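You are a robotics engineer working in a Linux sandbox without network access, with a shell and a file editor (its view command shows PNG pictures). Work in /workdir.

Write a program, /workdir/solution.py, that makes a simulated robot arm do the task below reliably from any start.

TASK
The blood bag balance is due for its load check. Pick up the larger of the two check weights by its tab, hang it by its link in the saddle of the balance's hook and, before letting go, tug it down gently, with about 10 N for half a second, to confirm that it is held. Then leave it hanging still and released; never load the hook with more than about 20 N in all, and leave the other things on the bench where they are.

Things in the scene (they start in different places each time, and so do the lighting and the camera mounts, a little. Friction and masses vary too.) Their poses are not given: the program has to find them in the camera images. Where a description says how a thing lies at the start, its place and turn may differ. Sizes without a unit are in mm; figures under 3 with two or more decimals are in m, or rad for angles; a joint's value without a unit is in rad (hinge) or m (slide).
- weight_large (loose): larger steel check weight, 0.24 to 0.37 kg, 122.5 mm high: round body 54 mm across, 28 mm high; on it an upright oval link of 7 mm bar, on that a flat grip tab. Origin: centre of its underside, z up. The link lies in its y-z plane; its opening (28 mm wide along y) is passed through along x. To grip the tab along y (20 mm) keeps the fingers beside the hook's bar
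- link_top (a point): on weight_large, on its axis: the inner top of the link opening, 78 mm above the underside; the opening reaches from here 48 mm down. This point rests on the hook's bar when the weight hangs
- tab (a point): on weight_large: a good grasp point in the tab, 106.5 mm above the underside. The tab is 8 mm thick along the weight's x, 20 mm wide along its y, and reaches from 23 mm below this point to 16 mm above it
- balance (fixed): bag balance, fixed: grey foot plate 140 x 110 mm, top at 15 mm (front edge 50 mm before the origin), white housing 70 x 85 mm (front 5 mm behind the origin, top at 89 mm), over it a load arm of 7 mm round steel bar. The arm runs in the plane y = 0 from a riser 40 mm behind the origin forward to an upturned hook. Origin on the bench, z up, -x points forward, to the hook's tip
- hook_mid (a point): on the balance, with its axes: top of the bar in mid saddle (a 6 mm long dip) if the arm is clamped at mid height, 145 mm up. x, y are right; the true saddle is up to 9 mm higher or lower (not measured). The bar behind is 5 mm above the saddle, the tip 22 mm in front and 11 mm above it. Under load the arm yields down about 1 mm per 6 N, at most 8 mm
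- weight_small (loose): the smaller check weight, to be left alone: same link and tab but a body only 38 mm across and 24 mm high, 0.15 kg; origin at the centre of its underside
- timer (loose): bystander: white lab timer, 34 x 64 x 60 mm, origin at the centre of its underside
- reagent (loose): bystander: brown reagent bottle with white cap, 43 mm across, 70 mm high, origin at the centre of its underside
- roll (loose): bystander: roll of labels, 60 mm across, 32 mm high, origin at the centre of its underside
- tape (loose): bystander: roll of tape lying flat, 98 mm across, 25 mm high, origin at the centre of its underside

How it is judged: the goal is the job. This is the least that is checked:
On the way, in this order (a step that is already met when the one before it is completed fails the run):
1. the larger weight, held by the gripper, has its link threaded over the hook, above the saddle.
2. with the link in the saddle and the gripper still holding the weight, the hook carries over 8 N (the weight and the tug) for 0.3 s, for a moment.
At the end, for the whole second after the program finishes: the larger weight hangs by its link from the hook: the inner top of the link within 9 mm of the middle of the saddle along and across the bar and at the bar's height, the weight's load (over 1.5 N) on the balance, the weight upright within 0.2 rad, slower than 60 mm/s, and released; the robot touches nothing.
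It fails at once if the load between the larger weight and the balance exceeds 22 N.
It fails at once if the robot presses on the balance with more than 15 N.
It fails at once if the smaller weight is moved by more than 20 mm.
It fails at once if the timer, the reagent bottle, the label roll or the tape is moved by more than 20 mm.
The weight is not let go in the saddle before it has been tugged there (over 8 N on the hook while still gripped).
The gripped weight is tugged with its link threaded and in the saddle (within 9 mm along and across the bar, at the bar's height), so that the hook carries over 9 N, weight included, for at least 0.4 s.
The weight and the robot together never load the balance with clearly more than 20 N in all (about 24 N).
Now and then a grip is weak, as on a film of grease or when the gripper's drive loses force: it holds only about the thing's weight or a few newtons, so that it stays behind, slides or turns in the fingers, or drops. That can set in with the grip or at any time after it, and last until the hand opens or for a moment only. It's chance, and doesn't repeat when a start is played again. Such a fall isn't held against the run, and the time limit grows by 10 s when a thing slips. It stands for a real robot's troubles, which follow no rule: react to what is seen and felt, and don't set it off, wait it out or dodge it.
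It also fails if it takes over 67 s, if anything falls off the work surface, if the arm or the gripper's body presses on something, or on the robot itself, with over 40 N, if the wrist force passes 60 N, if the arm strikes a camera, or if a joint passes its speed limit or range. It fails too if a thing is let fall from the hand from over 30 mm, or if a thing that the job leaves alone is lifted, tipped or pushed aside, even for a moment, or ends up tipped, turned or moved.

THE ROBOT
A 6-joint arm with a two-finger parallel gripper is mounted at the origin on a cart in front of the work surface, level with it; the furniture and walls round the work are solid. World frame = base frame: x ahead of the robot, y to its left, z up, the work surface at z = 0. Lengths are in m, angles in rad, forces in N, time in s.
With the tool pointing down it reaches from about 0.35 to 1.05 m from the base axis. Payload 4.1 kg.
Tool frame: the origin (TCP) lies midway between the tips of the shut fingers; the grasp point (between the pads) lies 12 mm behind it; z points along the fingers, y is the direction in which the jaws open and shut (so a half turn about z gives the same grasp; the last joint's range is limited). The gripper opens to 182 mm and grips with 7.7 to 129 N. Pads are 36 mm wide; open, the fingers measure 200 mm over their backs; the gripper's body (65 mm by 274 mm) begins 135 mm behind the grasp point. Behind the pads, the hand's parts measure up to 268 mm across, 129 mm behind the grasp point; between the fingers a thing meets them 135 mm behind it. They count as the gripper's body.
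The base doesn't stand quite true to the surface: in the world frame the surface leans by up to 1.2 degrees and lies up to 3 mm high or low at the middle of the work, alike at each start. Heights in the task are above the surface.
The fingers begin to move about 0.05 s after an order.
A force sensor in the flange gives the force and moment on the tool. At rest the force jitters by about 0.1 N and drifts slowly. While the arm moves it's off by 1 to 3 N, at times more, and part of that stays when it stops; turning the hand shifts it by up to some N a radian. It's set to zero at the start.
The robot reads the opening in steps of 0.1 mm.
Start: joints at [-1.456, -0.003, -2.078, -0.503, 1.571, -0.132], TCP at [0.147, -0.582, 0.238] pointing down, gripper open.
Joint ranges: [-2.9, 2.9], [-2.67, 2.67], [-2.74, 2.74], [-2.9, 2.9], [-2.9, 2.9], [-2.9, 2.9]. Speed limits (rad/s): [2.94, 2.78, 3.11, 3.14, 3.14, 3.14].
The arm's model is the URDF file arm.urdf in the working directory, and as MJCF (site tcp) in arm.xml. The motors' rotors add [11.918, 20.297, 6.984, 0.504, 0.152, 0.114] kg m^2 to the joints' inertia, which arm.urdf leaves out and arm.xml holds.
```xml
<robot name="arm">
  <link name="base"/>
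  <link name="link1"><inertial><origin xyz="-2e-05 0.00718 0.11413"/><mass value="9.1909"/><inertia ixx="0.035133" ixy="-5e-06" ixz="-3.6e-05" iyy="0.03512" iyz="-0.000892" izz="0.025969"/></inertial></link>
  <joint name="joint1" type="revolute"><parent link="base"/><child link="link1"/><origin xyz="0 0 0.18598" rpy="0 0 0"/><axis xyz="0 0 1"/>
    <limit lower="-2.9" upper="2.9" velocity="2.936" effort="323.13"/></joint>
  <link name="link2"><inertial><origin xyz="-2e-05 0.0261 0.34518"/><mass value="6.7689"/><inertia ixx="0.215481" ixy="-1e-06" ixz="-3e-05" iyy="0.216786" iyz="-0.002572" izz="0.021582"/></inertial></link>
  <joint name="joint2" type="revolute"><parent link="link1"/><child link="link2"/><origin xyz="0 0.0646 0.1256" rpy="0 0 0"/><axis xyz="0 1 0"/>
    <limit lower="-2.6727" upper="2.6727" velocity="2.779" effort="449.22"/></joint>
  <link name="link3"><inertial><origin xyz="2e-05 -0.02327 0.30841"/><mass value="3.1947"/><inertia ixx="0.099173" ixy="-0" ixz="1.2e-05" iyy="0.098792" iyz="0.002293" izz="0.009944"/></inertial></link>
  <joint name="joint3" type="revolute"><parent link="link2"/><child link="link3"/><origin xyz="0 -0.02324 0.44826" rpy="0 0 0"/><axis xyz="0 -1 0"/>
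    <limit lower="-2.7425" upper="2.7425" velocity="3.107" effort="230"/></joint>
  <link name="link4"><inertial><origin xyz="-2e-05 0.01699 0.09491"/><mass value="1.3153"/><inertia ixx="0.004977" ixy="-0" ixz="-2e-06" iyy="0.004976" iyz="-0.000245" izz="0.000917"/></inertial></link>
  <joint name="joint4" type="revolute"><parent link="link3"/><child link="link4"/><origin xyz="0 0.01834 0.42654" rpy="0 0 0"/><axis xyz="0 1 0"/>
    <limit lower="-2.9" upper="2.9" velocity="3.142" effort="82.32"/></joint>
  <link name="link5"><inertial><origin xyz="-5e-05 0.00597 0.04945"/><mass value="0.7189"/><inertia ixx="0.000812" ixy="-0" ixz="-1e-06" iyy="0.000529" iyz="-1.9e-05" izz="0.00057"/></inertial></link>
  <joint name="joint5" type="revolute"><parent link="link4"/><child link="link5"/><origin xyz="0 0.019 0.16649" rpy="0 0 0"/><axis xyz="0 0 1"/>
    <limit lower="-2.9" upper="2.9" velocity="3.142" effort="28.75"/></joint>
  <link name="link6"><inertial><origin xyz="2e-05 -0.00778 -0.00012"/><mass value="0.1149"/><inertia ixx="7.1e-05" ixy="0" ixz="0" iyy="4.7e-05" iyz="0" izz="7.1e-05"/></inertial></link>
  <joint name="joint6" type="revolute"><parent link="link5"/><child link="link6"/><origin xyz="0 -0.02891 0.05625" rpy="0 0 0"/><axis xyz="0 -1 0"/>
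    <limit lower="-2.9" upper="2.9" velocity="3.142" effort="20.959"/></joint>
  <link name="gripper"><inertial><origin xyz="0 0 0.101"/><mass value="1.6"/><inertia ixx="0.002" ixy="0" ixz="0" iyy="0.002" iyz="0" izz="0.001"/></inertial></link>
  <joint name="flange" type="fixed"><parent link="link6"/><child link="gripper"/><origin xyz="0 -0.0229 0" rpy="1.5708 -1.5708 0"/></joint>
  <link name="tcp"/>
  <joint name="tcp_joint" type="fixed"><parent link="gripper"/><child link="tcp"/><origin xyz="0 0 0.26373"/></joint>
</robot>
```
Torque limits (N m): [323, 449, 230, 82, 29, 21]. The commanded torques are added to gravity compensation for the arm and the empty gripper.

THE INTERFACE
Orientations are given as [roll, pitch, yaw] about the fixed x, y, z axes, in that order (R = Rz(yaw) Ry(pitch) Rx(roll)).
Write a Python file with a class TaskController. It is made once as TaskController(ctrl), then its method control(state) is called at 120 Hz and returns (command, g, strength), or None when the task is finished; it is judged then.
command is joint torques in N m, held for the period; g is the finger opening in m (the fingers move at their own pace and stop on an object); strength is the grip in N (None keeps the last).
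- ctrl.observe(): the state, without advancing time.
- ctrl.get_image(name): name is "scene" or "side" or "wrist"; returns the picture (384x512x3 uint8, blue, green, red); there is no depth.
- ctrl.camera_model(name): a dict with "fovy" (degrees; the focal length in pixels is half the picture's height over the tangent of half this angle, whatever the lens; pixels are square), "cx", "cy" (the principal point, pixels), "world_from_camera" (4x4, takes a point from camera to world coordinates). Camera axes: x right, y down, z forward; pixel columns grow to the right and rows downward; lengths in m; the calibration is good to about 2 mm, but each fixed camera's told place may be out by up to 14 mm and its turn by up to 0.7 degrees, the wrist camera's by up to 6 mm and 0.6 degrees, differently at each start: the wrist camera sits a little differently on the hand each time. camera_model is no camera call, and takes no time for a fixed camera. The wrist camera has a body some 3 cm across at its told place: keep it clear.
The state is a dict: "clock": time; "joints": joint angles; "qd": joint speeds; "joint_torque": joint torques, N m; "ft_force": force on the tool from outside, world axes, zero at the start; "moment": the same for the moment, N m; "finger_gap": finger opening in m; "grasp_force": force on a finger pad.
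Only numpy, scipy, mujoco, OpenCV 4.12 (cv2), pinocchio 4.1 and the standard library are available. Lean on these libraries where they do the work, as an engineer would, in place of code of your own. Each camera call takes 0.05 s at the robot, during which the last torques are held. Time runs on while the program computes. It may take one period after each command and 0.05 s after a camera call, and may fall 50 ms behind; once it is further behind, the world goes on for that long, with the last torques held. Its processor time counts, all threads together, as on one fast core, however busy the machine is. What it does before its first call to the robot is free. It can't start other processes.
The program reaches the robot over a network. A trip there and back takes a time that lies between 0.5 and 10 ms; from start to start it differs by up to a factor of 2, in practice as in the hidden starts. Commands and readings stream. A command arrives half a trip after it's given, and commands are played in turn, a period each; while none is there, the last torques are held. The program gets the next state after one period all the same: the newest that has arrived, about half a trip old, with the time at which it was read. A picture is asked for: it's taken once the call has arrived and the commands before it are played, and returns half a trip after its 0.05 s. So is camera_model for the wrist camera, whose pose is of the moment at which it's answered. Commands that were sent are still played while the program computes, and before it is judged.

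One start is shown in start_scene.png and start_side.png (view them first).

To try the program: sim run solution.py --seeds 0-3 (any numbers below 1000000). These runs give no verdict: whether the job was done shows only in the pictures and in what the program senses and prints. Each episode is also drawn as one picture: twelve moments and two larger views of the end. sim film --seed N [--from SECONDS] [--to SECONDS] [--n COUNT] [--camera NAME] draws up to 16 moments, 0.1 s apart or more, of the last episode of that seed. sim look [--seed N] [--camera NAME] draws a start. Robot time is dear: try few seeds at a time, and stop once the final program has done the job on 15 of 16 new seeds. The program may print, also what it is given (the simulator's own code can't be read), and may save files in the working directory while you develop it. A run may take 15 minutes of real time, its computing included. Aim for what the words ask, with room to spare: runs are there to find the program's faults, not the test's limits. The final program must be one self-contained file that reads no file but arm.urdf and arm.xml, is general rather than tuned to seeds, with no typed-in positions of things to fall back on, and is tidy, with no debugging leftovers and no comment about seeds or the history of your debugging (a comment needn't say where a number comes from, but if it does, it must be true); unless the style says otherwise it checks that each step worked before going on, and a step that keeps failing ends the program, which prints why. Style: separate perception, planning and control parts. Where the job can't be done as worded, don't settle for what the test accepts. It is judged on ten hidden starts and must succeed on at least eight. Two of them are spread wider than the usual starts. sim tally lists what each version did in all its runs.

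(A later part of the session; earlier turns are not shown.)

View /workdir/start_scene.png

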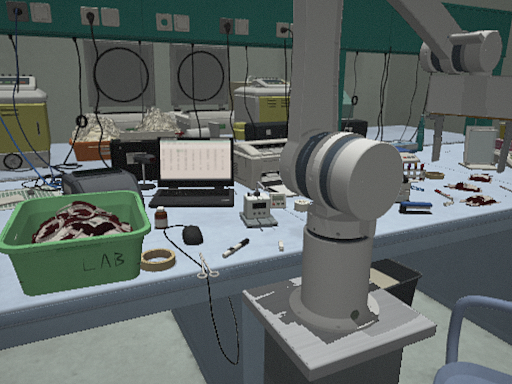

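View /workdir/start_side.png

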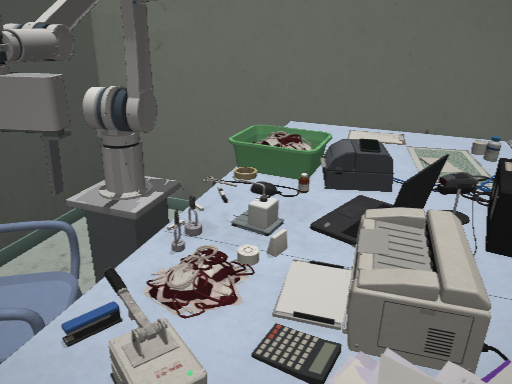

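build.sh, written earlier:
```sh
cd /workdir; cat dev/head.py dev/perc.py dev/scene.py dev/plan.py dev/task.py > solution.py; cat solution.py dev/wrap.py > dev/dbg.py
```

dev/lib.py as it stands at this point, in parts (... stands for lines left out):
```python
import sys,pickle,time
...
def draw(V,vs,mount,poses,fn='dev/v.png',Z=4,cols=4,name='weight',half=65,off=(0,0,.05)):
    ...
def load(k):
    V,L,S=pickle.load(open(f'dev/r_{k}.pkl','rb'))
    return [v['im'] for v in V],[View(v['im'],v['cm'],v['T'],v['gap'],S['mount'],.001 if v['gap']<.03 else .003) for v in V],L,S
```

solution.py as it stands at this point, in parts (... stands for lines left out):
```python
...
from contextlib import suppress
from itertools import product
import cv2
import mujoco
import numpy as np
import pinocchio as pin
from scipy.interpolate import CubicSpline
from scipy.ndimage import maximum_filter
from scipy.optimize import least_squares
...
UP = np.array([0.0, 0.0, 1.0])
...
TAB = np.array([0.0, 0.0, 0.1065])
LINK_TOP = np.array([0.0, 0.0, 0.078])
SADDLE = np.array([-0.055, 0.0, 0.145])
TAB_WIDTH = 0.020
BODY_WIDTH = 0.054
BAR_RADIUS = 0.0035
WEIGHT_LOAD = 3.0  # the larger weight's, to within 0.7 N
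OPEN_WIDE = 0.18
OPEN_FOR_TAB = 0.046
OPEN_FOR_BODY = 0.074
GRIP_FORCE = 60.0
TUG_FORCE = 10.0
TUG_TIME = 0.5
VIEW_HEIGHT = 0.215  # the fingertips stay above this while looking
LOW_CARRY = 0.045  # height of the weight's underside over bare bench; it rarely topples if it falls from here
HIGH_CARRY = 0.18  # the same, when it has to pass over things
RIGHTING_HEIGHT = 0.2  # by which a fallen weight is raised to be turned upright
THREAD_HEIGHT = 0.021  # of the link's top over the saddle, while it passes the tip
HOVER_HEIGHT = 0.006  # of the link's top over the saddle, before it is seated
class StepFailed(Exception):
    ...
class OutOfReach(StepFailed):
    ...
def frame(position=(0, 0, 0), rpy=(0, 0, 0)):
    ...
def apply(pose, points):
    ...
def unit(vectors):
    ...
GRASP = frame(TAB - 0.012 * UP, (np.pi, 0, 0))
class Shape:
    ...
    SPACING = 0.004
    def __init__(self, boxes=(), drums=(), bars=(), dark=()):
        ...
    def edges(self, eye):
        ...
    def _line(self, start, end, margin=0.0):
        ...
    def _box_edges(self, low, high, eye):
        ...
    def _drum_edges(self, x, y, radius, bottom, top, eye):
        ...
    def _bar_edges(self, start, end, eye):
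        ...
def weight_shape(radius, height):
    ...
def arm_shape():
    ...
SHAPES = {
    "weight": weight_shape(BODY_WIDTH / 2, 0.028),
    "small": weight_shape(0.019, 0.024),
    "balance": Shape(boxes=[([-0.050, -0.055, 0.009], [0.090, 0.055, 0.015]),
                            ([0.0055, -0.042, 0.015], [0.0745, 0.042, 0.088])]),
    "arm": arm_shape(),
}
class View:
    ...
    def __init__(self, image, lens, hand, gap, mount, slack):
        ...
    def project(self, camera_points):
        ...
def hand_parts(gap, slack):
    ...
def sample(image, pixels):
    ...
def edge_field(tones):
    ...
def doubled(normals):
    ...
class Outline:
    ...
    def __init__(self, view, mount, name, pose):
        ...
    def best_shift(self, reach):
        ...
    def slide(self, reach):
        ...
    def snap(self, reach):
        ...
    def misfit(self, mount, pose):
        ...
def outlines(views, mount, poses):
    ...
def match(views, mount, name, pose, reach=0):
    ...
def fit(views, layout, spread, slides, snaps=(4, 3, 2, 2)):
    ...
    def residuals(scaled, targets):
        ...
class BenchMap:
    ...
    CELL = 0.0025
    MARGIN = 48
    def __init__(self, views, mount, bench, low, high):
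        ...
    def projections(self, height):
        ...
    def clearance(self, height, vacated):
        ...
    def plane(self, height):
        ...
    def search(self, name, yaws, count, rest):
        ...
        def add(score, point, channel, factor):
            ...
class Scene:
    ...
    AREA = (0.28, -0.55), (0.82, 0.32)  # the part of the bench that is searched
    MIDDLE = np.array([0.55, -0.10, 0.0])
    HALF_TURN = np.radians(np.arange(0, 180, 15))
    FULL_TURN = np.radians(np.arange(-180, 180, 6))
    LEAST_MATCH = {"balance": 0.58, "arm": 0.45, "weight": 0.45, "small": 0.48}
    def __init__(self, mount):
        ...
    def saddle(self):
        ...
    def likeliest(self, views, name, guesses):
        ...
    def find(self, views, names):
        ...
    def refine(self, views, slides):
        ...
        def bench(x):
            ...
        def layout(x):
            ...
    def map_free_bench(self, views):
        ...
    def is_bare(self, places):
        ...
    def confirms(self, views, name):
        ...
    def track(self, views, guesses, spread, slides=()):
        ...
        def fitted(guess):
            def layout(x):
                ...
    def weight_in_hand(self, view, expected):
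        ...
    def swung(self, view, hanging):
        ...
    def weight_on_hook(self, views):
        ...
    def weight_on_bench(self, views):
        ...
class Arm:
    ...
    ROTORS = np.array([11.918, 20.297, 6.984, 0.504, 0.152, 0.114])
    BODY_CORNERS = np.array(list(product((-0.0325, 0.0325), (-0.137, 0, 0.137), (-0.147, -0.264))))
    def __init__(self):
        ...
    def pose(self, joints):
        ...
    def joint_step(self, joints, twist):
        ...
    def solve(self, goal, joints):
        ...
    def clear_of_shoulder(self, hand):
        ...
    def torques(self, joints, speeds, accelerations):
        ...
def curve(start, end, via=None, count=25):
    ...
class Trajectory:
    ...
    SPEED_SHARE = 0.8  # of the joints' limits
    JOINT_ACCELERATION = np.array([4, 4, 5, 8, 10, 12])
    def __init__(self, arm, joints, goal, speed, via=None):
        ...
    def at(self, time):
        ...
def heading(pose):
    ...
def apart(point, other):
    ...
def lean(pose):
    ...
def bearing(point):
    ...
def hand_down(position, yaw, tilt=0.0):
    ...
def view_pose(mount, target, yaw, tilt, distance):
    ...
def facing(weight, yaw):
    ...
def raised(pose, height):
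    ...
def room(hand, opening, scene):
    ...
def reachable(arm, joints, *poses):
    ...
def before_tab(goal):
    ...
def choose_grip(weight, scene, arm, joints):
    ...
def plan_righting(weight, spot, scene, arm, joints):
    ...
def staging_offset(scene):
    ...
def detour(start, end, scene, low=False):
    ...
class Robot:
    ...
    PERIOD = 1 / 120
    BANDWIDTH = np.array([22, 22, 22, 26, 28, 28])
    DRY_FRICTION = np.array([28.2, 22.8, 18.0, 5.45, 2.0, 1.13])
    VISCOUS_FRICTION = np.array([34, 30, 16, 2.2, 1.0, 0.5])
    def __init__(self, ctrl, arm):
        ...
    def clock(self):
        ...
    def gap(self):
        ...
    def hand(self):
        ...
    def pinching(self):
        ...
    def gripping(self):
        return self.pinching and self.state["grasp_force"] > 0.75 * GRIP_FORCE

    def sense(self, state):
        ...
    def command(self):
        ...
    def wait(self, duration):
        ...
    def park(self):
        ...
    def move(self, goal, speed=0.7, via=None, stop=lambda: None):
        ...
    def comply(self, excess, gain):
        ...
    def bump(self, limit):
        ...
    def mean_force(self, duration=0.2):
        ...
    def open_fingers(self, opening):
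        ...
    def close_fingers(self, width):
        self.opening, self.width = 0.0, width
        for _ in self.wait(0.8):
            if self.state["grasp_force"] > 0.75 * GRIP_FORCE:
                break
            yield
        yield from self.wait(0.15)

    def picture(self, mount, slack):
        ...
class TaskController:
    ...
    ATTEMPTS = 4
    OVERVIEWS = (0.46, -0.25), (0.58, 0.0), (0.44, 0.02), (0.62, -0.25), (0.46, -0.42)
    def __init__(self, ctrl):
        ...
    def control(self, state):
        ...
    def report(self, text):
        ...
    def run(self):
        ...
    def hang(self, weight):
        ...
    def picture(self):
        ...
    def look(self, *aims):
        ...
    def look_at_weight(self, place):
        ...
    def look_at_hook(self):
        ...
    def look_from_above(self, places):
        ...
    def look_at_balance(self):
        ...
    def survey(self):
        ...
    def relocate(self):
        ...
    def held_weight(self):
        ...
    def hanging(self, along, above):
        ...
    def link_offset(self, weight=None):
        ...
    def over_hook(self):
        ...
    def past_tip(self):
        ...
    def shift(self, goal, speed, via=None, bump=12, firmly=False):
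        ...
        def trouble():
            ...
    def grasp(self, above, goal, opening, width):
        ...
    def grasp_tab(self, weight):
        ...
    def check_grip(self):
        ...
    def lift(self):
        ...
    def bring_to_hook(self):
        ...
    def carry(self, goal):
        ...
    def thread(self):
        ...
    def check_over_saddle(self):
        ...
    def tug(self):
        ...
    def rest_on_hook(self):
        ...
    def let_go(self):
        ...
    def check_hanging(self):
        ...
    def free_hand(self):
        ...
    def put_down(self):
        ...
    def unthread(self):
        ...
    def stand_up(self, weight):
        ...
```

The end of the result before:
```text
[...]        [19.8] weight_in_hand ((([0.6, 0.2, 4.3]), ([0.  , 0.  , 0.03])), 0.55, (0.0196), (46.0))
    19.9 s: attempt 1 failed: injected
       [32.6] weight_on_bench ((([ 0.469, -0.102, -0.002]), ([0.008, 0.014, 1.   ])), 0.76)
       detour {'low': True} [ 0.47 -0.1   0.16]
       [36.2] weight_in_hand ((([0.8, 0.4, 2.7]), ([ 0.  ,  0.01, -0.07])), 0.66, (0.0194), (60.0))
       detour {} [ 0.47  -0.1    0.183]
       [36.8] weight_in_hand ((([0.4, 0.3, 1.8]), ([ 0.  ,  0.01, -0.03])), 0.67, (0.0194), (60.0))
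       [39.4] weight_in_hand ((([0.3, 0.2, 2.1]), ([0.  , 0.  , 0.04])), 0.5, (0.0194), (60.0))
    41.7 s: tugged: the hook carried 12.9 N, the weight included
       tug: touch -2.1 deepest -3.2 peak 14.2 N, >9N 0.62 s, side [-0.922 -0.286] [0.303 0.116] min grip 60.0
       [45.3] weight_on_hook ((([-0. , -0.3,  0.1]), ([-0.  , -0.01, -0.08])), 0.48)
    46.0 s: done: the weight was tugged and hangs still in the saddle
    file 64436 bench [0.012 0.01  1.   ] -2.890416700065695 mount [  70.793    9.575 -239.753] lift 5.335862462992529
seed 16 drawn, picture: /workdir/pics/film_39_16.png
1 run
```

```bash
cd /workdir && python - <<'E'
import pickle,numpy as np
for k in (72085,80077,72440,84421,36506,21567,40801,73090,32996):
    V,L,S=pickle.load(open(f'dev/r_{k}.pkl','rb'));i=np.flatnonzero(L[:,11]>59.5);print(k,L[i[0]+10:i[-1]-3,11].min().round(2),end='; ')
E
sed -i 's/> 0.75 \* GRIP_FORCE/> 0.9 * GRIP_FORCE/' dev/plan.py; sh dev/build.sh; echo; wc -l solution.py; sed -n '1,/^class TaskController/p' solution.py | head -c 29000
```

```bash
cd /workdir && sed -n '/^# -* planning/,/^class TaskController/p' solution.py; sim tally | tail -30
```

```text
72085 60.0; 80077 59.99; 72440 60.0; 84421 60.0; 36506 60.0; 21567 59.97; 40801 60.0; 73090 60.0; 32996 59.96; 
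1231 solution.py
"""Hang the larger check weight on the balance's hook, tug it, and let it go.

Perception fits edge models of the things to wrist camera pictures, planning
turns the fitted poses into hand poses and paths, and control follows them with
joint torques. The task is a generator that yields once per control period.
Lengths are in m, angles in rad, forces in N and times in s.
"""
from contextlib import suppress
from itertools import product

import cv2
import mujoco
import numpy as np
import pinocchio as pin
from scipy.interpolate import CubicSpline
from scipy.ndimage import maximum_filter
from scipy.optimize import least_squares

cv2.setNumThreads(1)

UP = np.array([0.0, 0.0, 1.0])

# Points of the things, in their own frames.
TAB = np.array([0.0, 0.0, 0.1065])
LINK_TOP = np.array([0.0, 0.0, 0.078])
SADDLE = np.array([-0.055, 0.0, 0.145])
TAB_WIDTH = 0.020
BODY_WIDTH = 0.054
BAR_RADIUS = 0.0035
WEIGHT_LOAD = 3.0  # the larger weight's, to within 0.7 N

OPEN_WIDE = 0.18
OPEN_FOR_TAB = 0.046
OPEN_FOR_BODY = 0.074
GRIP_FORCE = 60.0
TUG_FORCE = 10.0
TUG_TIME = 0.5
VIEW_HEIGHT = 0.215  # the fingertips stay above this while looking
LOW_CARRY = 0.045  # height of the weight's underside over bare bench; it rarely topples if it falls from here
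HIGH_CARRY = 0.18  # the same, when it has to pass over things
RIGHTING_HEIGHT = 0.2  # by which a fallen weight is raised to be turned upright
THREAD_HEIGHT = 0.021  # of the link's top over the saddle, while it passes the tip
HOVER_HEIGHT = 0.006  # of the link's top over the saddle, before it is seated


class StepFailed(Exception):
    """A step did not work; the message says why."""


class OutOfReach(StepFailed):
    """The arm cannot take a pose."""


def frame(position=(0, 0, 0), rpy=(0, 0, 0)):
    """4x4 transform from a position and roll, pitch and yaw."""
    pose = np.eye(4)
    pose[:3, :3] = pin.rpy.rpyToMatrix(*map(float, rpy))
    pose[:3, 3] = position
    return pose


def apply(pose, points):
    return points @ pose[:3, :3].T + pose[:3, 3]


def unit(vectors):
    return vectors / np.maximum(np.linalg.norm(vectors, axis=-1, keepdims=True), 1e-12)


# The hand's pose in the weight's frame when the pads are on the tab.
GRASP = frame(TAB - 0.012 * UP, (np.pi, 0, 0))


# ---------------------------------------------------------------- perception

class Shape:
    """A thing made of boxes, drums and round bars, which knows its visible edges."""

    SPACING = 0.004

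    def __init__(self, boxes=(), drums=(), bars=(), dark=()):
        """boxes: (low corner, high corner); drums: (x, y, radius, bottom, top); bars: (start, end);
        dark: points that look dark from all sides."""
        self.boxes, self.drums = np.array(boxes, float), np.array(drums, float)
        self.bars, self.dark = np.array(bars, float), np.array(dark, float)
        spec = mujoco.MjSpec()
        add, kind = spec.worldbody.add_geom, mujoco.mjtGeom
        for low, high in self.boxes:
            add(type=kind.mjGEOM_BOX, pos=(low + high) / 2, size=(high - low) / 2)
        for x, y, radius, bottom, top in self.drums:
            add(type=kind.mjGEOM_CYLINDER, pos=[x, y, (bottom + top) / 2], size=[radius, (top - bottom) / 2, 0])
        for bar in self.bars:
            add(type=kind.mjGEOM_CAPSULE, fromto=bar.ravel(), size=[BAR_RADIUS, 0, 0])
        self.model = spec.compile()
        self.data = mujoco.MjData(self.model)
        mujoco.mj_forward(self.model, self.data)

    def edges(self, eye):
        """Points and tangents of the edges that are seen from eye, in the thing's frame."""
        parts = [part for box in self.boxes for part in self._box_edges(*box, eye)]
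        parts += [part for drum in self.drums for part in self._drum_edges(*drum, eye)]
        parts += [part for bar in self.bars for part in self._bar_edges(*bar, eye)]
        points, tangents = (np.vstack(column) for column in zip(*parts))
        rays, hit = points - eye, np.zeros(1, np.int32)
        reach = np.array([mujoco.mj_ray(self.model, self.data, eye, ray, None, 1, -1, hit) for ray in unit(rays)])
        seen = (reach < 0) | (reach > np.linalg.norm(rays, axis=1) - 0.003)
        return points[seen], tangents[seen]

    def _line(self, start, end, margin=0.0):
        along = unit(end - start)
        start, end = start + margin * along, end - margin * along
        count = max(1, round(np.linalg.norm(end - start) / self.SPACING))
        steps = (np.arange(count)[:, None] + 0.5) / count
        return start + steps * (end - start), np.tile(along, (count, 1))

    def _box_edges(self, low, high, eye):
        """The outline and the rim of the top; the corners of a wide box are rounded and left out."""
        corners, facing = np.array([low, high]), np.array([eye < low, eye > high])
        wide = min((high - low)[:2]) > 0.05
        for axis, a, b in ((0, 1, 2), (1, 0, 2), (2, 0, 1))[:2 if wide else 3]:
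            for i, j in np.ndindex(2, 2):
                if facing[i, a] != facing[j, b] or (b == 2 and j == 1 and facing[j, b]):
                    ends = corners.copy()
                    ends[:, a], ends[:, b] = corners[i, a], corners[j, b]
                    yield self._line(*ends, margin=0.1 * (high - low)[axis])

    def _drum_edges(self, x, y, radius, bottom, top, eye):
        angles = np.linspace(0, 2 * np.pi, round(2 * np.pi * radius / self.SPACING), endpoint=False)
        outward = np.c_[np.cos(angles), np.sin(angles), 0 * angles]
        offset = eye - [x, y, eye[2]]
        wall_seen = outward @ offset > radius
        for height, face_seen in ((bottom, eye[2] < bottom), (top, eye[2] > top)):
            rim = outward[wall_seen != face_seen]
            yield [x, y, height] + radius * rim, np.cross(UP, rim)
        if np.linalg.norm(offset) > 2 * radius:
            angle = np.arccos(radius / np.linalg.norm(offset))
            for side in (angle, -angle):
                shift = apply(frame(rpy=(0, 0, side)), radius * unit(offset))
                yield self._line(shift + [x, y, bottom], shift + [x, y, top], margin=0.002)

    def _bar_edges(self, start, end, eye):
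        points, tangents = self._line(start, end)
        side = np.cross(tangents, unit(points - eye))
        broadside = np.linalg.norm(side, axis=1) > 0.3
        for sign in (1, -1):
            yield (points + sign * BAR_RADIUS * unit(side))[broadside], tangents[broadside]


def weight_shape(radius, height):
    """A check weight with the given body; the link is a stadium round its opening."""
    arc, bend = np.linspace(0, np.pi, 7), 0.014 + BAR_RADIUS
    top = np.c_[0 * arc, bend * np.cos(arc), 0.036 + bend * np.sin(arc)]
    bottom = np.c_[0 * arc, -bend * np.cos(arc), 0.016 - bend * np.sin(arc)]
    link = np.vstack([top, bottom, top[:1]]) + height * UP
    return Shape(boxes=[([-0.004, -0.010, height + 0.0555], [0.004, 0.010, height + 0.0945])],
                 drums=[(0, 0, radius - 0.0003, 0.001, height - 0.001)], bars=list(zip(link, link[1:])),
                 dark=[(height + z) * UP for z in (0.062, 0.077, 0.088)])


def arm_shape():
    """The balance's load arm, clamped at mid height."""
    profile = np.array([[-0.0185, 0.011], [-0.013, 0.0035], [-0.003, 0], [0.003, 0], [0.013, 0.005],
                        [0.087, 0.005], [0.095, -0.003], [0.095, -0.020]])
    axis = SADDLE + np.c_[profile[:, 0], 0 * profile[:, 0], profile[:, 1] - BAR_RADIUS]
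    return Shape(bars=list(zip(axis, axis[1:])))


SHAPES = {
    "weight": weight_shape(BODY_WIDTH / 2, 0.028),
    "small": weight_shape(0.019, 0.024),
    "balance": Shape(boxes=[([-0.050, -0.055, 0.009], [0.090, 0.055, 0.015]),
                            ([0.0055, -0.042, 0.015], [0.0745, 0.042, 0.088])]),
    "arm": arm_shape(),
}


class View:
    """One wrist camera picture, with the hand's pose when it was taken."""

    def __init__(self, image, lens, hand, gap, mount, slack):
        """mount is the camera's pose on the hand, as far as it is known: to within slack."""
        self.hand = hand
        self.focal = image.shape[0] / 2 / np.tan(np.radians(lens["fovy"]) / 2)
        self.centre = np.array([lens["cx"], lens["cy"]]) - 0.5
        blue, green, red = cv2.split(np.log(cv2.GaussianBlur(image.astype(np.float32), (0, 0), 0.7) + 20))
        brightness = (blue + green + red) / 3
        self.tones = cv2.merge([brightness, 2.5 * (red - green), green - blue])
        self.field = edge_field(self.tones)
        self.blueness = blue - red
        self.not_red = np.clip(2 - cv2.dilate(red - green, np.ones((5, 5))) / 0.15, 0, 1)
        self.dark = np.minimum(cv2.morphologyEx(brightness, cv2.MORPH_BLACKHAT, np.ones((27, 27))) / 0.6, 1)
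        self.clear = np.zeros(image.shape[:2], np.float32)
        self.clear[3:-3, 3:-3] = 1
        for corners in hand_parts(gap, slack):
            pixels = self.project(apply(np.linalg.inv(mount), corners))
            cv2.fillConvexPoly(self.clear, cv2.convexHull(pixels.round().astype(np.int32)), 0)

    def project(self, camera_points):
        return self.centre + self.focal * camera_points[..., :2] / np.maximum(camera_points[..., 2:], 0.01)


def hand_parts(gap, slack):
    """Corners of the gripper's body and of each finger in the tool frame, grown by slack."""
    yield np.array(list(product((-0.0325, 0.0325 + slack), (-0.137, 0.137), (-0.147, -0.19))))
    for side in (1, -1):
        yield np.array([(x, side * (gap / 2 + y), z) for z, back in ((0, 0.009), (-0.14, 0.018))
                        for x, y in product((-0.018, 0.018 + slack), (-slack, back + slack))])


def sample(image, pixels):
    """Bilinear samples at a 2-d array of (column, row) places; zero outside the picture."""
    return cv2.remap(image, pixels.astype(np.float32), None, cv2.INTER_LINEAR)


def edge_field(tones):
    """Edge directions as doubled-angle vectors whose length saturates at one with contrast."""
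    dx, dy = (cv2.Sobel(tones, cv2.CV_32F, *order, scale=1 / 8) for order in ((1, 0), (0, 1)))
    xx, yy, xy = ((a * b) @ np.ones(3, np.float32) for a, b in ((dx, dx), (dy, dy), (dx, dy)))
    return np.dstack([xx - yy, 2 * xy]) / (xx + yy + 0.03 ** 2)[..., None]


def doubled(normals):
    return np.c_[normals[:, 0] ** 2 - normals[:, 1] ** 2, 2 * normals[:, 0] * normals[:, 1]]


class Outline:
    """The edges of a thing as one view should show them, given poses of camera and thing."""

    def __init__(self, view, mount, name, pose):
        self.view, self.name = view, name
        to_camera = np.linalg.inv(view.hand @ mount) @ pose
        points, tangents = SHAPES[name].edges(np.linalg.inv(to_camera)[:3, 3])
        pixels = view.project(apply(to_camera, points))
        along = unit(view.project(apply(to_camera, points + 0.001 * tangents)) - pixels)
        clear = sample(view.clear, pixels[None])[0] > 0.99
        self.points, self.pixels = points[clear], pixels[clear]
        self.normals = along[clear, ::-1] * [1, -1]
        self.usable = clear.sum() >= max(12, 0.3 * len(clear))

    def best_shift(self, reach):
        """The shift in pixels that lays the outline best on edges, and the match (0 to 1) there."""
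        steps = np.arange(-reach, reach + 1)
        shifts = np.stack(np.meshgrid(steps, steps), -1).reshape(-1, 2)
        found = sample(self.view.field, self.pixels + shifts[:, None])
        match = found.reshape(len(shifts), -1) @ doubled(self.normals).ravel() / len(self.pixels)
        return shifts[match.argmax()], match.max()

    def slide(self, reach):
        """Move the whole outline onto the picture's edges."""
        self.pixels = self.pixels + self.best_shift(reach)[0]

    def snap(self, reach):
        """Move each point along its normal onto an edge; drop those that find none."""
        steps = np.arange(-reach - 0.5, reach + 0.6, 0.25)
        profiles = sample(self.view.tones, self.pixels[:, None] + steps[:, None] * self.normals[:, None])
        contrast = np.linalg.norm(profiles[:, 4:] - profiles[:, :-4], axis=2)
        steps = steps[2:-2]
        peak = (contrast == maximum_filter(contrast, (1, 5))) & (contrast > 0.02) & (np.abs(steps) < reach)
        merit = peak * np.sqrt(contrast) * np.exp(-(steps / reach) ** 2)
        found = merit.max(axis=1) > 0
        self.pixels = (self.pixels + steps[merit.argmax(axis=1), None] * self.normals)[found]
        self.points, self.normals = self.points[found], self.normals[found]

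    def misfit(self, mount, pose):
        to_camera = np.linalg.solve(self.view.hand @ mount, pose)
        return np.sum((self.view.project(apply(to_camera, self.points)) - self.pixels) * self.normals, axis=1)


def outlines(views, mount, poses):
    every = (Outline(view, mount, name, pose) for view in views for name, pose in poses.items())
    return [outline for outline in every if outline.usable]


def match(views, mount, name, pose, reach=0):
    """How well a thing at this pose explains the pictures' edges, from 0 to 1; little seen counts for little."""
    seen = outlines(views, mount, {name: pose})
    counts = np.array([len(outline.pixels) for outline in seen])
    enough = 40 if len(views) == 1 else 120
    return float(counts @ [outline.best_shift(reach)[1] for outline in seen] / max(counts.sum(), enough))


def fit(views, layout, spread, slides, snaps=(4, 3, 2, 2)):
    """Fit the parameters of layout(parameters) -> (camera mount, {name: pose}) to the pictures.

    spread is how far each parameter is expected to be from zero. slides and snaps are the
    search ranges, in pixels, of the passes with whole outlines and with single points.
    """
    scaled = np.zeros(len(spread))

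    def residuals(scaled, targets):
        mount, poses = layout(scaled * spread)
        pixels = np.concatenate([target.misfit(mount, poses[target.name]) for target in targets])
        robust = np.sign(pixels) * np.sqrt(np.log1p(pixels ** 2))
        return np.r_[robust, scaled]

    for locate, reach in [(Outline.slide, r) for r in slides] + [(Outline.snap, r) for r in snaps]:
        targets = outlines(views, *layout(scaled * spread))
        if not targets:
            break
        for target in targets:
            locate(target, reach)
        scaled = least_squares(residuals, scaled, args=(targets,), max_nfev=8, ftol=1e-3).x
    return scaled * spread


class BenchMap:
    """The pictures' edges laid on level planes over the bench, for finding things by their plan view."""

    CELL = 0.0025
    MARGIN = 48

    def __init__(self, views, mount, bench, low, high):
        self.views, self.mount, self.bench = views, mount, bench
        axes = (np.arange(a - self.MARGIN * self.CELL, b + self.MARGIN * self.CELL, self.CELL)
                for a, b in zip(low, high))
        self.grid = np.stack(np.meshgrid(*axes, indexing="ij"), -1).astype(np.float32)
        self.planes = {}

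    def projections(self, height):
        """Each view, with the pixels at which it shows the grid at a height."""
        places = np.dstack([self.grid, np.full(self.grid.shape[:2], height, np.float32)])
        for view in self.views:
            yield view, view.project(apply(np.linalg.solve(view.hand @ self.mount, self.bench), places))

    def clearance(self, height, vacated):
        """Distance to what may be taller than height, as a function of (x, y).

        A place counts as free if a view sees the blue bench through it, or if it is about to be vacated.
        """
        free = np.linalg.norm(self.grid - vacated[:2], axis=2) < 0.04
        for view, pixels in self.projections(height):
            clear, blueness = sample(view.clear, pixels) > 0.99, sample(view.blueness, pixels)
            free |= clear & (blueness > max(0.06, 0.6 * np.percentile(blueness[clear], 70)))
        free = cv2.medianBlur(free.astype(np.uint8), 3)
        distance = self.CELL * cv2.distanceTransform(free, cv2.DIST_L2, 5)
        return lambda places: sample(distance, ((places - self.grid[0, 0]) / self.CELL)[..., ::-1])

    def plane(self, height):
        """The edge field's two channels and the darkness at a height, averaged over the views."""
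        height = round(height / 0.015) * 0.015
        if height not in self.planes:
            total, count = 0, 0
            for view, pixels in self.projections(height):
                clear = sample(view.clear, pixels)
                cues = np.dstack([edge_field(sample(view.tones, pixels)), sample(view.dark, pixels)])
                total, count = total + (clear * sample(view.not_red, pixels))[..., None] * cues, count + clear
            self.planes[height] = cv2.split(cv2.GaussianBlur(total / (count[..., None] + 0.5), (0, 0), 0.7))
        return self.planes[height]

    def search(self, name, yaws, count, rest):
        """The likeliest (x, y, yaw) of a thing that rests on the bench in the given pose."""
        shape = SHAPES[name]
        points, tangents = shape.edges(apply(np.linalg.inv(rest), 20 * UP))
        normals = np.cross(UP, tangents @ rest[:3, :3].T)
        level = np.flatnonzero(np.linalg.norm(normals, axis=1) > 0.8)
        level = level[::max(1, len(level) // 45)]
        rows, columns = np.array(self.grid.shape[:2]) - 2 * self.MARGIN
        scores = np.zeros((len(yaws), rows, columns), np.float32)

        def add(score, point, channel, factor):
            i, j = np.round(point[:2] / self.CELL).astype(int) + self.MARGIN
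            cv2.scaleAdd(self.plane(point[2])[channel][i:i + rows, j:j + columns], factor, score, score)

        for score, yaw in zip(scores, yaws):
            turn = frame(rpy=(0, 0, yaw))
            directions = doubled(unit(apply(turn, normals[level]))[:, 1::-1]) / len(level)
            for point, direction in zip(apply(turn @ rest, points[level]), directions):
                add(score, point, 0, direction[0])
                add(score, point, 1, direction[1])
            for point in shape.dark:
                add(score, apply(turn @ rest, point), 2, 0.5 / len(shape.dark))
        best = scores.max(axis=0)
        peaks = np.argwhere(best == maximum_filter(best, 9))
        peaks = peaks[np.argsort(-best[tuple(peaks.T)])[:count]]
        return [np.r_[self.grid[i + self.MARGIN, j + self.MARGIN], yaws[scores[:, i, j].argmax()]]
                for i, j in peaks]


class Scene:
    """What is known of the camera's mount, the bench and the things on it."""

    AREA = (0.28, -0.55), (0.82, 0.32)  # the part of the bench that is searched
    MIDDLE = np.array([0.55, -0.10, 0.0])
    HALF_TURN = np.radians(np.arange(0, 180, 15))
    FULL_TURN = np.radians(np.arange(-180, 180, 6))
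    LEAST_MATCH = {"balance": 0.58, "arm": 0.45, "weight": 0.45, "small": 0.48}

    def __init__(self, mount):
        self.mount, self.slack = mount, 0.005
        self.bench = np.eye(4)
        self.poses = {}
        self.clearance = None

    @property
    def saddle(self):
        """Frame in mid saddle, with the balance's axes."""
        return self.poses["arm"] @ frame(SADDLE)

    def likeliest(self, views, name, guesses):
        """The guess that matches the pictures best, and its match."""
        scores = [match(views, self.mount, name, guess, 3) for guess in guesses]
        return guesses[np.argmax(scores)], max(scores)

    def find(self, views, names):
        """Search the bench for upright things, in this order; returns the names of those not found."""
        bench_map = BenchMap(views, self.mount, self.bench, *self.AREA)
        for name in names:
            self.poses.pop(name, None)
        for name in names:
            places = bench_map.search(name, self.FULL_TURN if name == "balance" else self.HALF_TURN, 4, np.eye(4))
            guesses = [self.bench @ frame((x, y, 0), (0, 0, yaw)) for x, y, yaw in places]
            guesses = [guess for guess in guesses
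                       if all(np.linalg.norm((guess - pose)[:2, 3]) > 0.035 for pose in self.poses.values())]
            if not guesses:
                continue
            pose, score = self.likeliest(views, name, guesses)
            if name != "balance":
                pose, score = self.likeliest(views, name, [pose @ frame(rpy=(0, 0, yaw)) for yaw in self.HALF_TURN])
            if score > 0.88 * self.LEAST_MATCH[name]:
                self.poses[name] = pose
        return [name for name in names if name not in self.poses]

    def refine(self, views, slides):
        """Fit the mount, the bench, the things and the arm's height together."""
        on_bench = {name: np.linalg.solve(self.bench, pose) for name, pose in self.poses.items()}
        on_bench.setdefault("arm", on_bench["balance"])
        names = [name for name in on_bench if name != "arm"]

        def bench(x):
            return self.bench @ frame(self.MIDDLE + x[6] * UP, (x[7], x[8], 0)) @ frame(-self.MIDDLE)

        def layout(x):
            surface = bench(x)
            moves = {name: frame(move[:3], move[3] * UP) for name, move in zip(names, x[10:].reshape(-1, 4))}
            moves["arm"] = moves["balance"] @ frame(x[9] * UP)
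            return self.mount @ frame(x[:3], x[3:6]), {n: surface @ on_bench[n] @ moves[n] for n in moves}

        spread = [0.003] * 3 + [0.005] * 3 + [0.003, 0.012, 0.012, 0.006] + [0.02, 0.02, 0.001, 0.2] * len(names)
        x = fit(views, layout, spread, slides)
        self.bench, (self.mount, self.poses), self.slack = bench(x), layout(x), 0.001

    def map_free_bench(self, views):
        bench_map = BenchMap(views, self.mount, self.bench, *self.AREA)
        self.clearance = bench_map.clearance(0.025, self.poses["weight"][:3, 3])

    def is_bare(self, places):
        """Whether the weight has room on the bench at each of a 2-d array of (x, y) places."""
        return self.clearance(places) > BODY_WIDTH / 2 + 0.008

    def confirms(self, views, name):
        score = match(views, self.mount, name, self.poses[name], 1)
        if name == "weight" and score < match(views, self.mount, "small", self.poses[name] @ frame(0.002 * UP), 2):
            return False
        return score > self.LEAST_MATCH[name]

    def track(self, views, guesses, spread, slides=()):
        """The weight's best pose near any of the guesses, and its match; spread is about the link's top."""
        def fitted(guess):
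            def layout(x):
                return self.mount, {"weight": guess @ frame(LINK_TOP + x[:3], x[3:]) @ frame(-LINK_TOP)}

            pose = layout(fit(views, layout, spread, slides))[1]["weight"]
            return pose, match(views, self.mount, "weight", pose)

        return max(map(fitted, guesses), key=lambda result: result[1])

    def weight_in_hand(self, view, expected):
        """The pose of the gripped weight, which may have slid or turned in the fingers, or None."""
        spread = [0.002, 0.001, 0.004, 0.01, 0.08, 0.1]
        pose, score = self.track([view], [expected], spread)
        if score < 0.55:
            guesses = [expected @ frame(TAB - slide * UP, (0, turn, 0)) @ frame(-TAB)
                       for slide in (-0.008, 0, 0.008, 0.016, 0.024) for turn in (-0.1, 0, 0.1)]
            other, other_score = self.track([view], guesses, spread)
            if other_score > score + 0.08:
                pose, score = other, other_score
        return pose if score > 0.3 else None

    def swung(self, view, hanging):
        """The pose in one picture of a weight that may be swinging about the given pose, and its match."""
        guesses = [hanging @ frame(LINK_TOP, (0, swing, 0)) @ frame(-LINK_TOP) for swing in np.linspace(-0.5, 0.5, 11)]
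        return self.track([view], [self.likeliest([view], "weight", guesses)[0]], [0.001] * 3 + [0.05, 0.05, 0.05])

    def weight_on_hook(self, views):
        """The pose in which the weight hangs on the balance's arm, or about which it swings, or None."""
        guesses = [self.saddle @ frame((x, 0, z), (0, 0, yaw)) @ frame(-LINK_TOP)
                   for x, z in ((-0.010, 0.002), (0, 0), (0.012, 0.005), (0.024, 0.005))
                   for yaw in np.arange(-0.75, 0.8, 0.25)]
        guesses.sort(key=lambda guess: -match(views, self.mount, "weight", guess, 2))
        pose, score = self.track(views, guesses[:3], [0.005, 0.003, 0.002, 0.05, 0.05, 0.15], slides=(3,))
        if score > 0.38:
            return pose
        pose = self.saddle @ frame(-LINK_TOP)
        return pose if np.mean([self.swung(view, pose)[1] for view in views]) > 0.35 else None

    def weight_on_bench(self, views):
        """The pose of the weight if it stands or lies on the bench, or None."""
        if not self.find(views, ["weight"]):
            spread = [0.005, 0.005, 0.002, 0.04, 0.04, 0.15]
            self.poses["weight"], _ = self.track(views, [self.poses["weight"]], spread, slides=(3,))
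            if self.confirms(views, "weight"):
                return self.poses["weight"]
        bench_map, guesses = BenchMap(views, self.mount, self.bench, *self.AREA), []
        for dip, roll in product((0, 0.2), self.HALF_TURN[::2]):
            rest = frame((-0.04, 0, BODY_WIDTH / 2 + 0.025 * dip), (0, np.pi / 2 + dip, 0)) @ frame(rpy=(0, 0, roll))
            guesses += [self.bench @ frame((x, y, 0), (0, 0, yaw)) @ rest
                        for x, y, yaw in bench_map.search("weight", self.FULL_TURN[::2], 2, rest)]
        guesses.sort(key=lambda guess: -match(views, self.mount, "weight", guess, 4))
        self.poses["weight"], score = self.track(views, guesses[:3], [0.005] * 3 + [0.1, 0.1, 0.3], slides=(4,))
        return self.poses["weight"] if score > 0.5 and self.confirms(views, "weight") else None


# ------------------------------------------------------------------ planning

class Arm:
    """The arm's kinematics and its dynamics without gravity."""

    ROTORS = np.array([11.918, 20.297, 6.984, 0.504, 0.152, 0.114])
    BODY_CORNERS = np.array(list(product((-0.0325, 0.0325), (-0.137, 0, 0.137), (-0.147, -0.264))))

    def __init__(self):
        self.model = pin.buildModelFromUrdf("arm.urdf")
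        self.model.armature[:] = self.ROTORS
        self.model.gravity.setZero()
        self.data = self.model.createData()
        self.tcp = self.model.getFrameId("tcp")

    def pose(self, joints):
        pin.framesForwardKinematics(self.model, self.data, joints)
        return self.data.oMf[self.tcp].homogeneous.copy()

    def joint_step(self, joints, twist):
        jacobian = pin.computeFrameJacobian(self.model, self.data, joints, self.tcp, pin.LOCAL_WORLD_ALIGNED)
        return np.linalg.solve(jacobian.T @ jacobian + 1e-6 * np.eye(6), jacobian.T @ twist)

    def solve(self, goal, joints):
        """The joints near the given ones that put the hand at goal."""
        for _ in range(20):
            pose = self.pose(joints)
            error = np.r_[(goal - pose)[:3, 3], pin.log3(goal[:3, :3] @ pose[:3, :3].T)]
            if np.abs(error).max() < 1e-6:
                if np.all(np.abs(joints) < self.model.upperPositionLimit - 0.03) and self.clear_of_shoulder(goal):
                    return joints
                break
            joints = joints + self.joint_step(joints, error)
        raise OutOfReach(f"the hand cannot reach {np.round(goal[:3, 3], 3)}")

    def clear_of_shoulder(self, hand):
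        return np.linalg.norm(apply(hand, self.BODY_CORNERS)[:, :2], axis=1).min() > 0.19

    def torques(self, joints, speeds, accelerations):
        return pin.rnea(self.model, self.data, joints, speeds, accelerations).copy()


def curve(start, end, via=None, count=25):
    """Points from start to end, on a line or on a parabola that bends toward via."""
    s = np.linspace(0, 1, count)[:, None]
    via = (start + end) / 2 if via is None else via
    return (1 - s) ** 2 * start + 2 * s * (1 - s) * via + s ** 2 * end


class Trajectory:
    """A minimum-jerk move of the hand along a curve, as joint motion."""

    SPEED_SHARE = 0.8  # of the joints' limits
    JOINT_ACCELERATION = np.array([4, 4, 5, 8, 10, 12])

    def __init__(self, arm, joints, goal, speed, via=None):
        start = arm.pose(joints)
        turn = pin.log3(start[:3, :3].T @ goal[:3, :3])
        points = curve(start[:3, 3], goal[:3, 3], via)
        shares, path = np.linspace(0, 1, len(points)), []
        for share, point in zip(shares, points):
            pose = frame(point)
            pose[:3, :3] = start[:3, :3] @ pin.exp3(share * turn)
            joints = arm.solve(pose, joints)
            path.append(joints)
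        self.path = CubicSpline(shares, path)
        rate = np.abs(self.path(shares, 1)).max(axis=0)
        length = np.linalg.norm(np.diff(points, axis=0), axis=1).sum()
        self.duration = max(0.35, 1.875 * length / speed,
                            1.875 * (rate / arm.model.velocityLimit).max() / self.SPEED_SHARE,
                            np.sqrt(5.8 * rate / self.JOINT_ACCELERATION).max())

    def at(self, time):
        """Joint angles, speeds and accelerations."""
        u = min(1.0, time / self.duration)
        s = u ** 3 * (10 - 15 * u + 6 * u * u)
        ds = 30 * (u * (1 - u) / self.duration) ** 2 * self.duration
        dds = 60
```

```text
# ------------------------------------------------------------------ planning

class Arm:
    """The arm's kinematics and its dynamics without gravity."""

    ROTORS = np.array([11.918, 20.297, 6.984, 0.504, 0.152, 0.114])
    BODY_CORNERS = np.array(list(product((-0.0325, 0.0325), (-0.137, 0, 0.137), (-0.147, -0.264))))

    def __init__(self):
        self.model = pin.buildModelFromUrdf("arm.urdf")
        self.model.armature[:] = self.ROTORS
        self.model.gravity.setZero()
        self.data = self.model.createData()
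        self.tcp = self.model.getFrameId("tcp")

    def pose(self, joints):
        pin.framesForwardKinematics(self.model, self.data, joints)
        return self.data.oMf[self.tcp].homogeneous.copy()

    def joint_step(self, joints, twist):
        jacobian = pin.computeFrameJacobian(self.model, self.data, joints, self.tcp, pin.LOCAL_WORLD_ALIGNED)
        return np.linalg.solve(jacobian.T @ jacobian + 1e-6 * np.eye(6), jacobian.T @ twist)

    def solve(self, goal, joints):
        """The joints near the given ones that put the hand at goal."""
        for _ in range(20):
            pose = self.pose(joints)
            error = np.r_[(goal - pose)[:3, 3], pin.log3(goal[:3, :3] @ pose[:3, :3].T)]
            if np.abs(error).max() < 1e-6:
                if np.all(np.abs(joints) < self.model.upperPositionLimit - 0.03) and self.clear_of_shoulder(goal):
                    return joints
                break
            joints = joints + self.joint_step(joints, error)
        raise OutOfReach(f"the hand cannot reach {np.round(goal[:3, 3], 3)}")

    def clear_of_shoulder(self, hand):
        return np.linalg.norm(apply(hand, self.BODY_CORNERS)[:, :2], axis=1).min() > 0.19

    def torques(self, joints, speeds, accelerations):
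        return pin.rnea(self.model, self.data, joints, speeds, accelerations).copy()


def curve(start, end, via=None, count=25):
    """Points from start to end, on a line or on a parabola that bends toward via."""
    s = np.linspace(0, 1, count)[:, None]
    via = (start + end) / 2 if via is None else via
    return (1 - s) ** 2 * start + 2 * s * (1 - s) * via + s ** 2 * end


class Trajectory:
    """A minimum-jerk move of the hand along a curve, as joint motion."""

    SPEED_SHARE = 0.8  # of the joints' limits
    JOINT_ACCELERATION = np.array([4, 4, 5, 8, 10, 12])

    def __init__(self, arm, joints, goal, speed, via=None):
        start = arm.pose(joints)
        turn = pin.log3(start[:3, :3].T @ goal[:3, :3])
        points = curve(start[:3, 3], goal[:3, 3], via)
        shares, path = np.linspace(0, 1, len(points)), []
        for share, point in zip(shares, points):
            pose = frame(point)
            pose[:3, :3] = start[:3, :3] @ pin.exp3(share * turn)
            joints = arm.solve(pose, joints)
            path.append(joints)
        self.path = CubicSpline(shares, path)
        rate = np.abs(self.path(shares, 1)).max(axis=0)
        length = np.linalg.norm(np.diff(points, axis=0), axis=1).sum()
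        self.duration = max(0.35, 1.875 * length / speed,
                            1.875 * (rate / arm.model.velocityLimit).max() / self.SPEED_SHARE,
                            np.sqrt(5.8 * rate / self.JOINT_ACCELERATION).max())

    def at(self, time):
        """Joint angles, speeds and accelerations."""
        u = min(1.0, time / self.duration)
        s = u ** 3 * (10 - 15 * u + 6 * u * u)
        ds = 30 * (u * (1 - u) / self.duration) ** 2 * self.duration
        dds = 60 * u * (1 - u) * (1 - 2 * u) / self.duration ** 2
        slope = self.path(s, 1)
        return self.path(s), slope * ds, slope * dds + self.path(s, 2) * ds ** 2


def heading(pose):
    return np.arctan2(pose[1, 0], pose[0, 0])


def apart(point, other):
    """Distance in plan view."""
    return np.linalg.norm((point - other)[:2])


def lean(pose):
    return np.arccos(min(1.0, pose[2, 2]))


def bearing(point):
    return np.arctan2(point[1], point[0])


def hand_down(position, yaw, tilt=0.0):
    return frame(position, (np.pi, 0, yaw)) @ frame(rpy=(0, tilt, 0))


def view_pose(mount, target, yaw, tilt, distance):
    """The hand's pose that has the target straight along the fingers from the camera, clear of the things."""
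    pose = hand_down(target, yaw, tilt) @ frame(-mount[:3, 3] - distance * UP)
    return pose @ frame(-max(0, VIEW_HEIGHT - pose[2, 3]) / np.cos(tilt) * UP)


def facing(weight, yaw):
    """Of a weight's two like poses, half a turn apart, the one that is headed nearer to yaw."""
    return weight if np.cos(heading(weight) - yaw) >= 0 else weight @ frame(rpy=(0, 0, np.pi))


def raised(pose, height):
    return frame(height * UP) @ pose


def room(hand, opening, scene):
    """How near the hand comes to the balance and the small weight."""
    obstacles = [apply(scene.poses["arm"], curve(*bar, count=8)) for bar in SHAPES["arm"].bars]
    obstacles += [apply(scene.poses["balance"], np.array(list(product(*np.linspace(low, high, 8).T[:2], high[2:]))))
                  for low, high in SHAPES["balance"].boxes]
    if "small" in scene.poses:
        obstacles += [apply(scene.poses["small"], curve(np.array([0, y, 0.02]), np.array([0, y / 2, 0.12])))
                      for y in (-0.02, 0.02)]
    points = apply(np.linalg.inv(hand), np.vstack(obstacles))
    points[:, :2] = np.abs(points[:, :2])
    fingers = (0, TAB_WIDTH / 2, -0.14), (0.018, opening / 2 + 0.014, 0)
    body, wrist = ((0, 0, -0.27), (0.0325, 0.137, -0.14)), ((0, 0, -0.4), (0.09, 0.06, -0.22))
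    return min(np.linalg.norm(points - np.clip(points, *box), axis=1).min() for box in (fingers, body, wrist))


def reachable(arm, joints, *poses):
    """Whether the hand can go to these poses in turn."""
    try:
        for pose in poses:
            joints = Trajectory(arm, joints, pose, speed=1).path(1)
    except OutOfReach:
        return False
    return True


def before_tab(goal):
    """The hand's pose from which the fingers are lowered round the tab."""
    return goal @ frame(-max(0.05, 0.19 - goal[2, 3]) * UP)


def choose_grip(weight, scene, arm, joints):
    """The hand's pose in the weight's frame and the opening: upright and mid-pad, room and reach allowing."""
    options = [(frame(TAB, (0, slant, 0)) @ frame([shift, 0, 0] - TAB) @ GRASP, opening)
               for slant, shift, opening in product((0, 0.14, -0.14), (0, -0.006, 0.006, -0.012, 0.012),
                                                    (OPEN_FOR_TAB, 0.030))]
    options.sort(key=lambda option: -min(0.007, room(weight @ option[0], option[1], scene)))
    for grip, opening in options:
        if reachable(arm, joints, before_tab(weight @ grip), weight @ grip):
            return grip, opening
    raise StepFailed("the weight's tab is out of reach")


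def plan_righting(weight, spot, scene, arm, joints):
    """The hand's poses for taking a lying weight across its body, and for standing it on spot.

    The hand slants from the weight's axis. With much slant the weight is set down a little tipped,
    which keeps the hand off the bench, and settles by itself.
    """
    axis = weight[:3, 2]
    across = unit(np.cross(UP, axis))
    lying = frame(weight[:3, 3])
    lying[:3, :3] = np.c_[np.cross(across, axis), across, axis]
    options = []
    for slant, flip, yaw in product((0.8, 0.65, 1.05, 1.35), (0, np.pi), np.arange(0, 2 * np.pi, np.pi / 6)):
        grip = frame((0.008, 0, 0.019), (np.pi, 0, 0)) @ frame(rpy=(0, slant, 0)) @ frame(rpy=(0, 0, flip))
        tip = max(0, slant - 0.9)
        take, stand = lying @ grip, spot @ frame(BODY_WIDTH / 2 * np.sin(tip) * UP, (0, tip, yaw)) @ grip
        if all(-pose[2, 2] > 0.55 and room(pose, OPEN_FOR_BODY, scene) > 0.01 for pose in (take, stand)):
            turn = sum(np.linalg.norm(pin.log3(pose[:3, :3].T @ take[:3, :3])) for pose in (arm.pose(joints), stand))
            options.append((turn + 3 * abs(slant - 0.8), take, stand))
    for _, take, stand in sorted(options, key=lambda option: option[0]):
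        over_take, over_stand = raised(take, RIGHTING_HEIGHT), raised(stand, RIGHTING_HEIGHT)
        if reachable(arm, joints, over_take, take, over_take, over_stand, stand):
            return take, stand
    raise StepFailed("the fallen weight lies where the hand cannot stand it up")


def staging_offset(scene):
    """Where along the bar, from the saddle, the link waits in front of the tip."""
    for along, needed in ((-0.048, 0.06), (-0.036, 0.046), (-0.030, 0.040)):
        place = apply(scene.saddle, np.array([along, 0, 0]))
        if "small" not in scene.poses or apart(place, scene.poses["small"][:3, 3]) > needed:
            return along
    raise StepFailed("the smaller weight stands in the way of threading the link")


def detour(start, end, scene, low=False):
    """A via point for carrying the weight round the balance and the small weight, or None.

    A low route has to keep to bare bench as well.
    """
    if "small" not in scene.poses:
        return None
    posts = [(apply(scene.poses["balance"], np.array([x, y, 0]))[:2], radius) for x, y, radius in (
        (-0.073, 0, 0.035), (-0.04, 0, 0.05), (0.04, 0, 0.095), (-0.04, -0.045, 0.03), (-0.04, 0.045, 0.03))]
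    posts += [(scene.poses["small"][:2, 3], 0.056), (np.zeros(2), 0.355)]
    steps = np.linspace(-0.3, 0.3, 31)
    vias = [(start + end) / 2 + [dx, dy, 0] for dx, dy in product(steps, steps)]
    paths = np.array([curve(start, end, via)[:, :2] for via in vias])
    length = np.linalg.norm(np.diff(paths, axis=1), axis=2).sum(axis=1)
    cost = np.where(length < np.linalg.norm(end - start) + 0.15, length, np.inf)
    for centre, radius in posts:
        distance = np.linalg.norm(paths - centre, axis=2)
        spare = distance.min(axis=1) - min(radius, distance[0, [0, -1]].min() - 0.001)
        cost += np.where(spare < 0, np.inf, 3 * np.maximum(0.025 - spare, 0))
    if low:
        beside_small = np.linalg.norm(paths - scene.poses["small"][:2, 3], axis=2) < 0.056
        cost[(beside_small | ~scene.is_bare(paths)).any(axis=1)] = np.inf
    return vias[cost.argmin()] if np.isfinite(cost.min()) else None


# ------------------------------------------------------------------- control

class Robot:
    """Joint servo and the motions built on it; the motions are generators."""

    PERIOD = 1 / 120
    BANDWIDTH = np.array([22, 22, 22, 26, 28, 28])
    DRY_FRICTION = np.array([28.2, 22.8, 18.0, 5.45, 2.0, 1.13])
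    VISCOUS_FRICTION = np.array([34, 30, 16, 2.2, 1.0, 0.5])

    def __init__(self, ctrl, arm):
        self.ctrl, self.arm = ctrl, arm
        self.state = ctrl.observe()
        self.lens = ctrl.camera_model("wrist")
        self.target = self.state["joints"].copy()
        self.speeds, self.accelerations, self.integral = np.zeros((3, 6))
        self.force = np.zeros(3)
        self.opening, self.width = OPEN_WIDE, TAB_WIDTH
        self.parked = False

    @property
    def clock(self):
        return self.state["clock"]

    @property
    def gap(self):
        return self.state["finger_gap"]

    @property
    def hand(self):
        return self.arm.pose(self.state["joints"])

    @property
    def pinching(self):
        """The fingers are shut on something of about the expected width."""
        return self.opening == 0 and abs(self.gap - self.width) < 0.004

    @property
    def gripping(self):
        return self.pinching and self.state["grasp_force"] > 0.9 * GRIP_FORCE

    def sense(self, state):
        self.state = state
        self.force = self.force + 0.35 * (state["ft_force"] - self.force)

    def command(self):
        if self.parked:
            return np.zeros(6), self.opening, GRIP_FORCE
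        joints, w = self.state["joints"], self.BANDWIDTH
        error = self.target - joints
        self.integral = 0.99 * self.integral + 4 * w * w * error * self.PERIOD
        wanted = self.accelerations + w * w * error + 1.6 * w * (self.speeds - self.state["qd"]) + self.integral
        friction = self.DRY_FRICTION * np.tanh((self.speeds + 10 * error) / 0.005) + self.VISCOUS_FRICTION * self.speeds
        torques = self.arm.torques(joints, self.speeds, wanted) + friction
        return np.clip(torques, -self.arm.model.effortLimit, self.arm.model.effortLimit), self.opening, GRIP_FORCE

    def wait(self, duration):
        self.speeds, self.accelerations = np.zeros((2, 6))
        end = self.clock + duration
        while self.clock < end:
            yield

    def park(self):
        """Leave the resting arm to its friction for a period, so that it stays put while the program computes."""
        self.parked = True
        yield
        self.parked = False

    def move(self, goal, speed=0.7, via=None, stop=lambda: None):
        """Move the hand to goal; if stop() gives a reason on the way, brake and return it."""
        trajectory = Trajectory(self.arm, self.target, goal, speed, via)
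        yield
        time, pace, reason = 0.0, 1.0, None
        while time < trajectory.duration and pace > 0:
            reason = reason or stop()
            braking_time = np.max(np.abs(self.speeds) / pace / Trajectory.JOINT_ACCELERATION)
            braking = 1 / max(0.03, braking_time) if reason else 0.0
            pace = max(0.0, pace - braking * self.PERIOD)
            time += pace * self.PERIOD
            self.target, speeds, accelerations = trajectory.at(time)
            self.speeds, self.accelerations = pace * speeds, pace ** 2 * accelerations - braking * speeds
            yield
        yield from self.wait(0.03)
        return reason

    def comply(self, excess, gain):
        """For one period, give way to a force: with gain (m/s per N) up and down, gently sideways."""
        sideways = 0.001 * np.sign(excess[:2]) * np.clip(np.abs(excess[:2]) - 0.8, 0, 4)
        velocity = np.r_[sideways, np.clip(gain * excess[2], -0.008, 0.012)]
        self.speeds = self.arm.joint_step(self.target, np.r_[velocity, 0, 0, 0])
        self.accelerations = np.zeros(6)
        self.target = self.target + self.speeds * self.PERIOD
        yield

    def bump(self, limit):
        """A stop condition for move: the force has changed by more than limit since now."""
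        start = self.force
        return lambda: np.linalg.norm(self.force - start) > limit

    def mean_force(self, duration=0.2):
        yield from self.wait(0.1)
        readings = []
        for _ in self.wait(duration):
            readings.append(self.state["ft_force"])
            yield
        return np.mean(readings, axis=0)

    def open_fingers(self, opening):
        self.opening = opening
        for _ in self.wait(1.5):
            if abs(self.gap - opening) < 0.002:
                return
            yield
        raise StepFailed("the fingers do not open")

    def close_fingers(self, width):
        self.opening, self.width = 0.0, width
        for _ in self.wait(0.8):
            if self.state["grasp_force"] > 0.9 * GRIP_FORCE:
                break
            yield
        yield from self.wait(0.15)

    def picture(self, mount, slack):
        yield from self.wait(0.08)
        yield from self.park()
        image = self.ctrl.get_image("wrist")
        yield from self.park()
        return View(image, self.lens, self.hand, self.gap, mount, slack)


# ---------------------------------------------------------------------- task

class TaskController:
versions 1-9: 15 runs
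version 10, dev/fault_10.py: 1 runs, on seeds 10; peak wrist force 4 N, highest fall 687 mm, largest shift of a thing to be left alone 0 mm
version 11, dev/fault_11.py: 1 runs, on seeds 11; peak wrist force 10 N, highest fall 45 mm, largest shift of a thing to be left alone 0 mm
version 12, dev/fault_12.py: 1 runs, on seeds 12; peak wrist force 13 N, highest fall 8 mm, largest shift of a thing to be left alone 0 mm
version 13, dev/fault_10.py: 1 runs, on seeds 10; peak wrist force 11 N, highest fall 38 mm, largest shift of a thing to be left alone 0 mm
version 14, dev/dbg.py: 6 runs, on seeds 100-105; peak wrist force 12 N, highest fall 0 mm, largest shift of a thing to be left alone 0 mm
version 15, dev/fault_13.py: 1 runs, on seeds 13; peak wrist force 11 N, highest fall 0 mm, largest shift of a thing to be left alone 0 mm
version 16, dev/fault_14.py: 1 runs, on seeds 14; peak wrist force 10 N, highest fall 11 mm, largest shift of a thing to be left alone 0 mm
version 17, dev/fault_15.py: 1 runs, on seeds 15; peak wrist force 10 N, highest fall 2 mm, largest shift of a thing to be left alone 0 mm
version 18, dev/fault_14.py: 1 runs, on seeds 14; peak wrist force 12 N, highest fall 15 mm, largest shift of a thing to be left alone 0 mm
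version 19, solution.py: 8 runs, on seeds 200-207; peak wrist force 11 N, highest fall 0 mm, largest shift of a thing to be left alone 0 mm
version 20, dev/fault_14.py: 1 runs, on seeds 14; peak wrist force 12 N, highest fall 10 mm, largest shift of a thing to be left alone 0 mm
version 21, dev/fault_16.py: 1 runs, on seeds 16; peak wrist force 11 N, highest fall 0 mm, largest shift of a thing to be left alone 0 mm
The program as it stands hasn't run.
```

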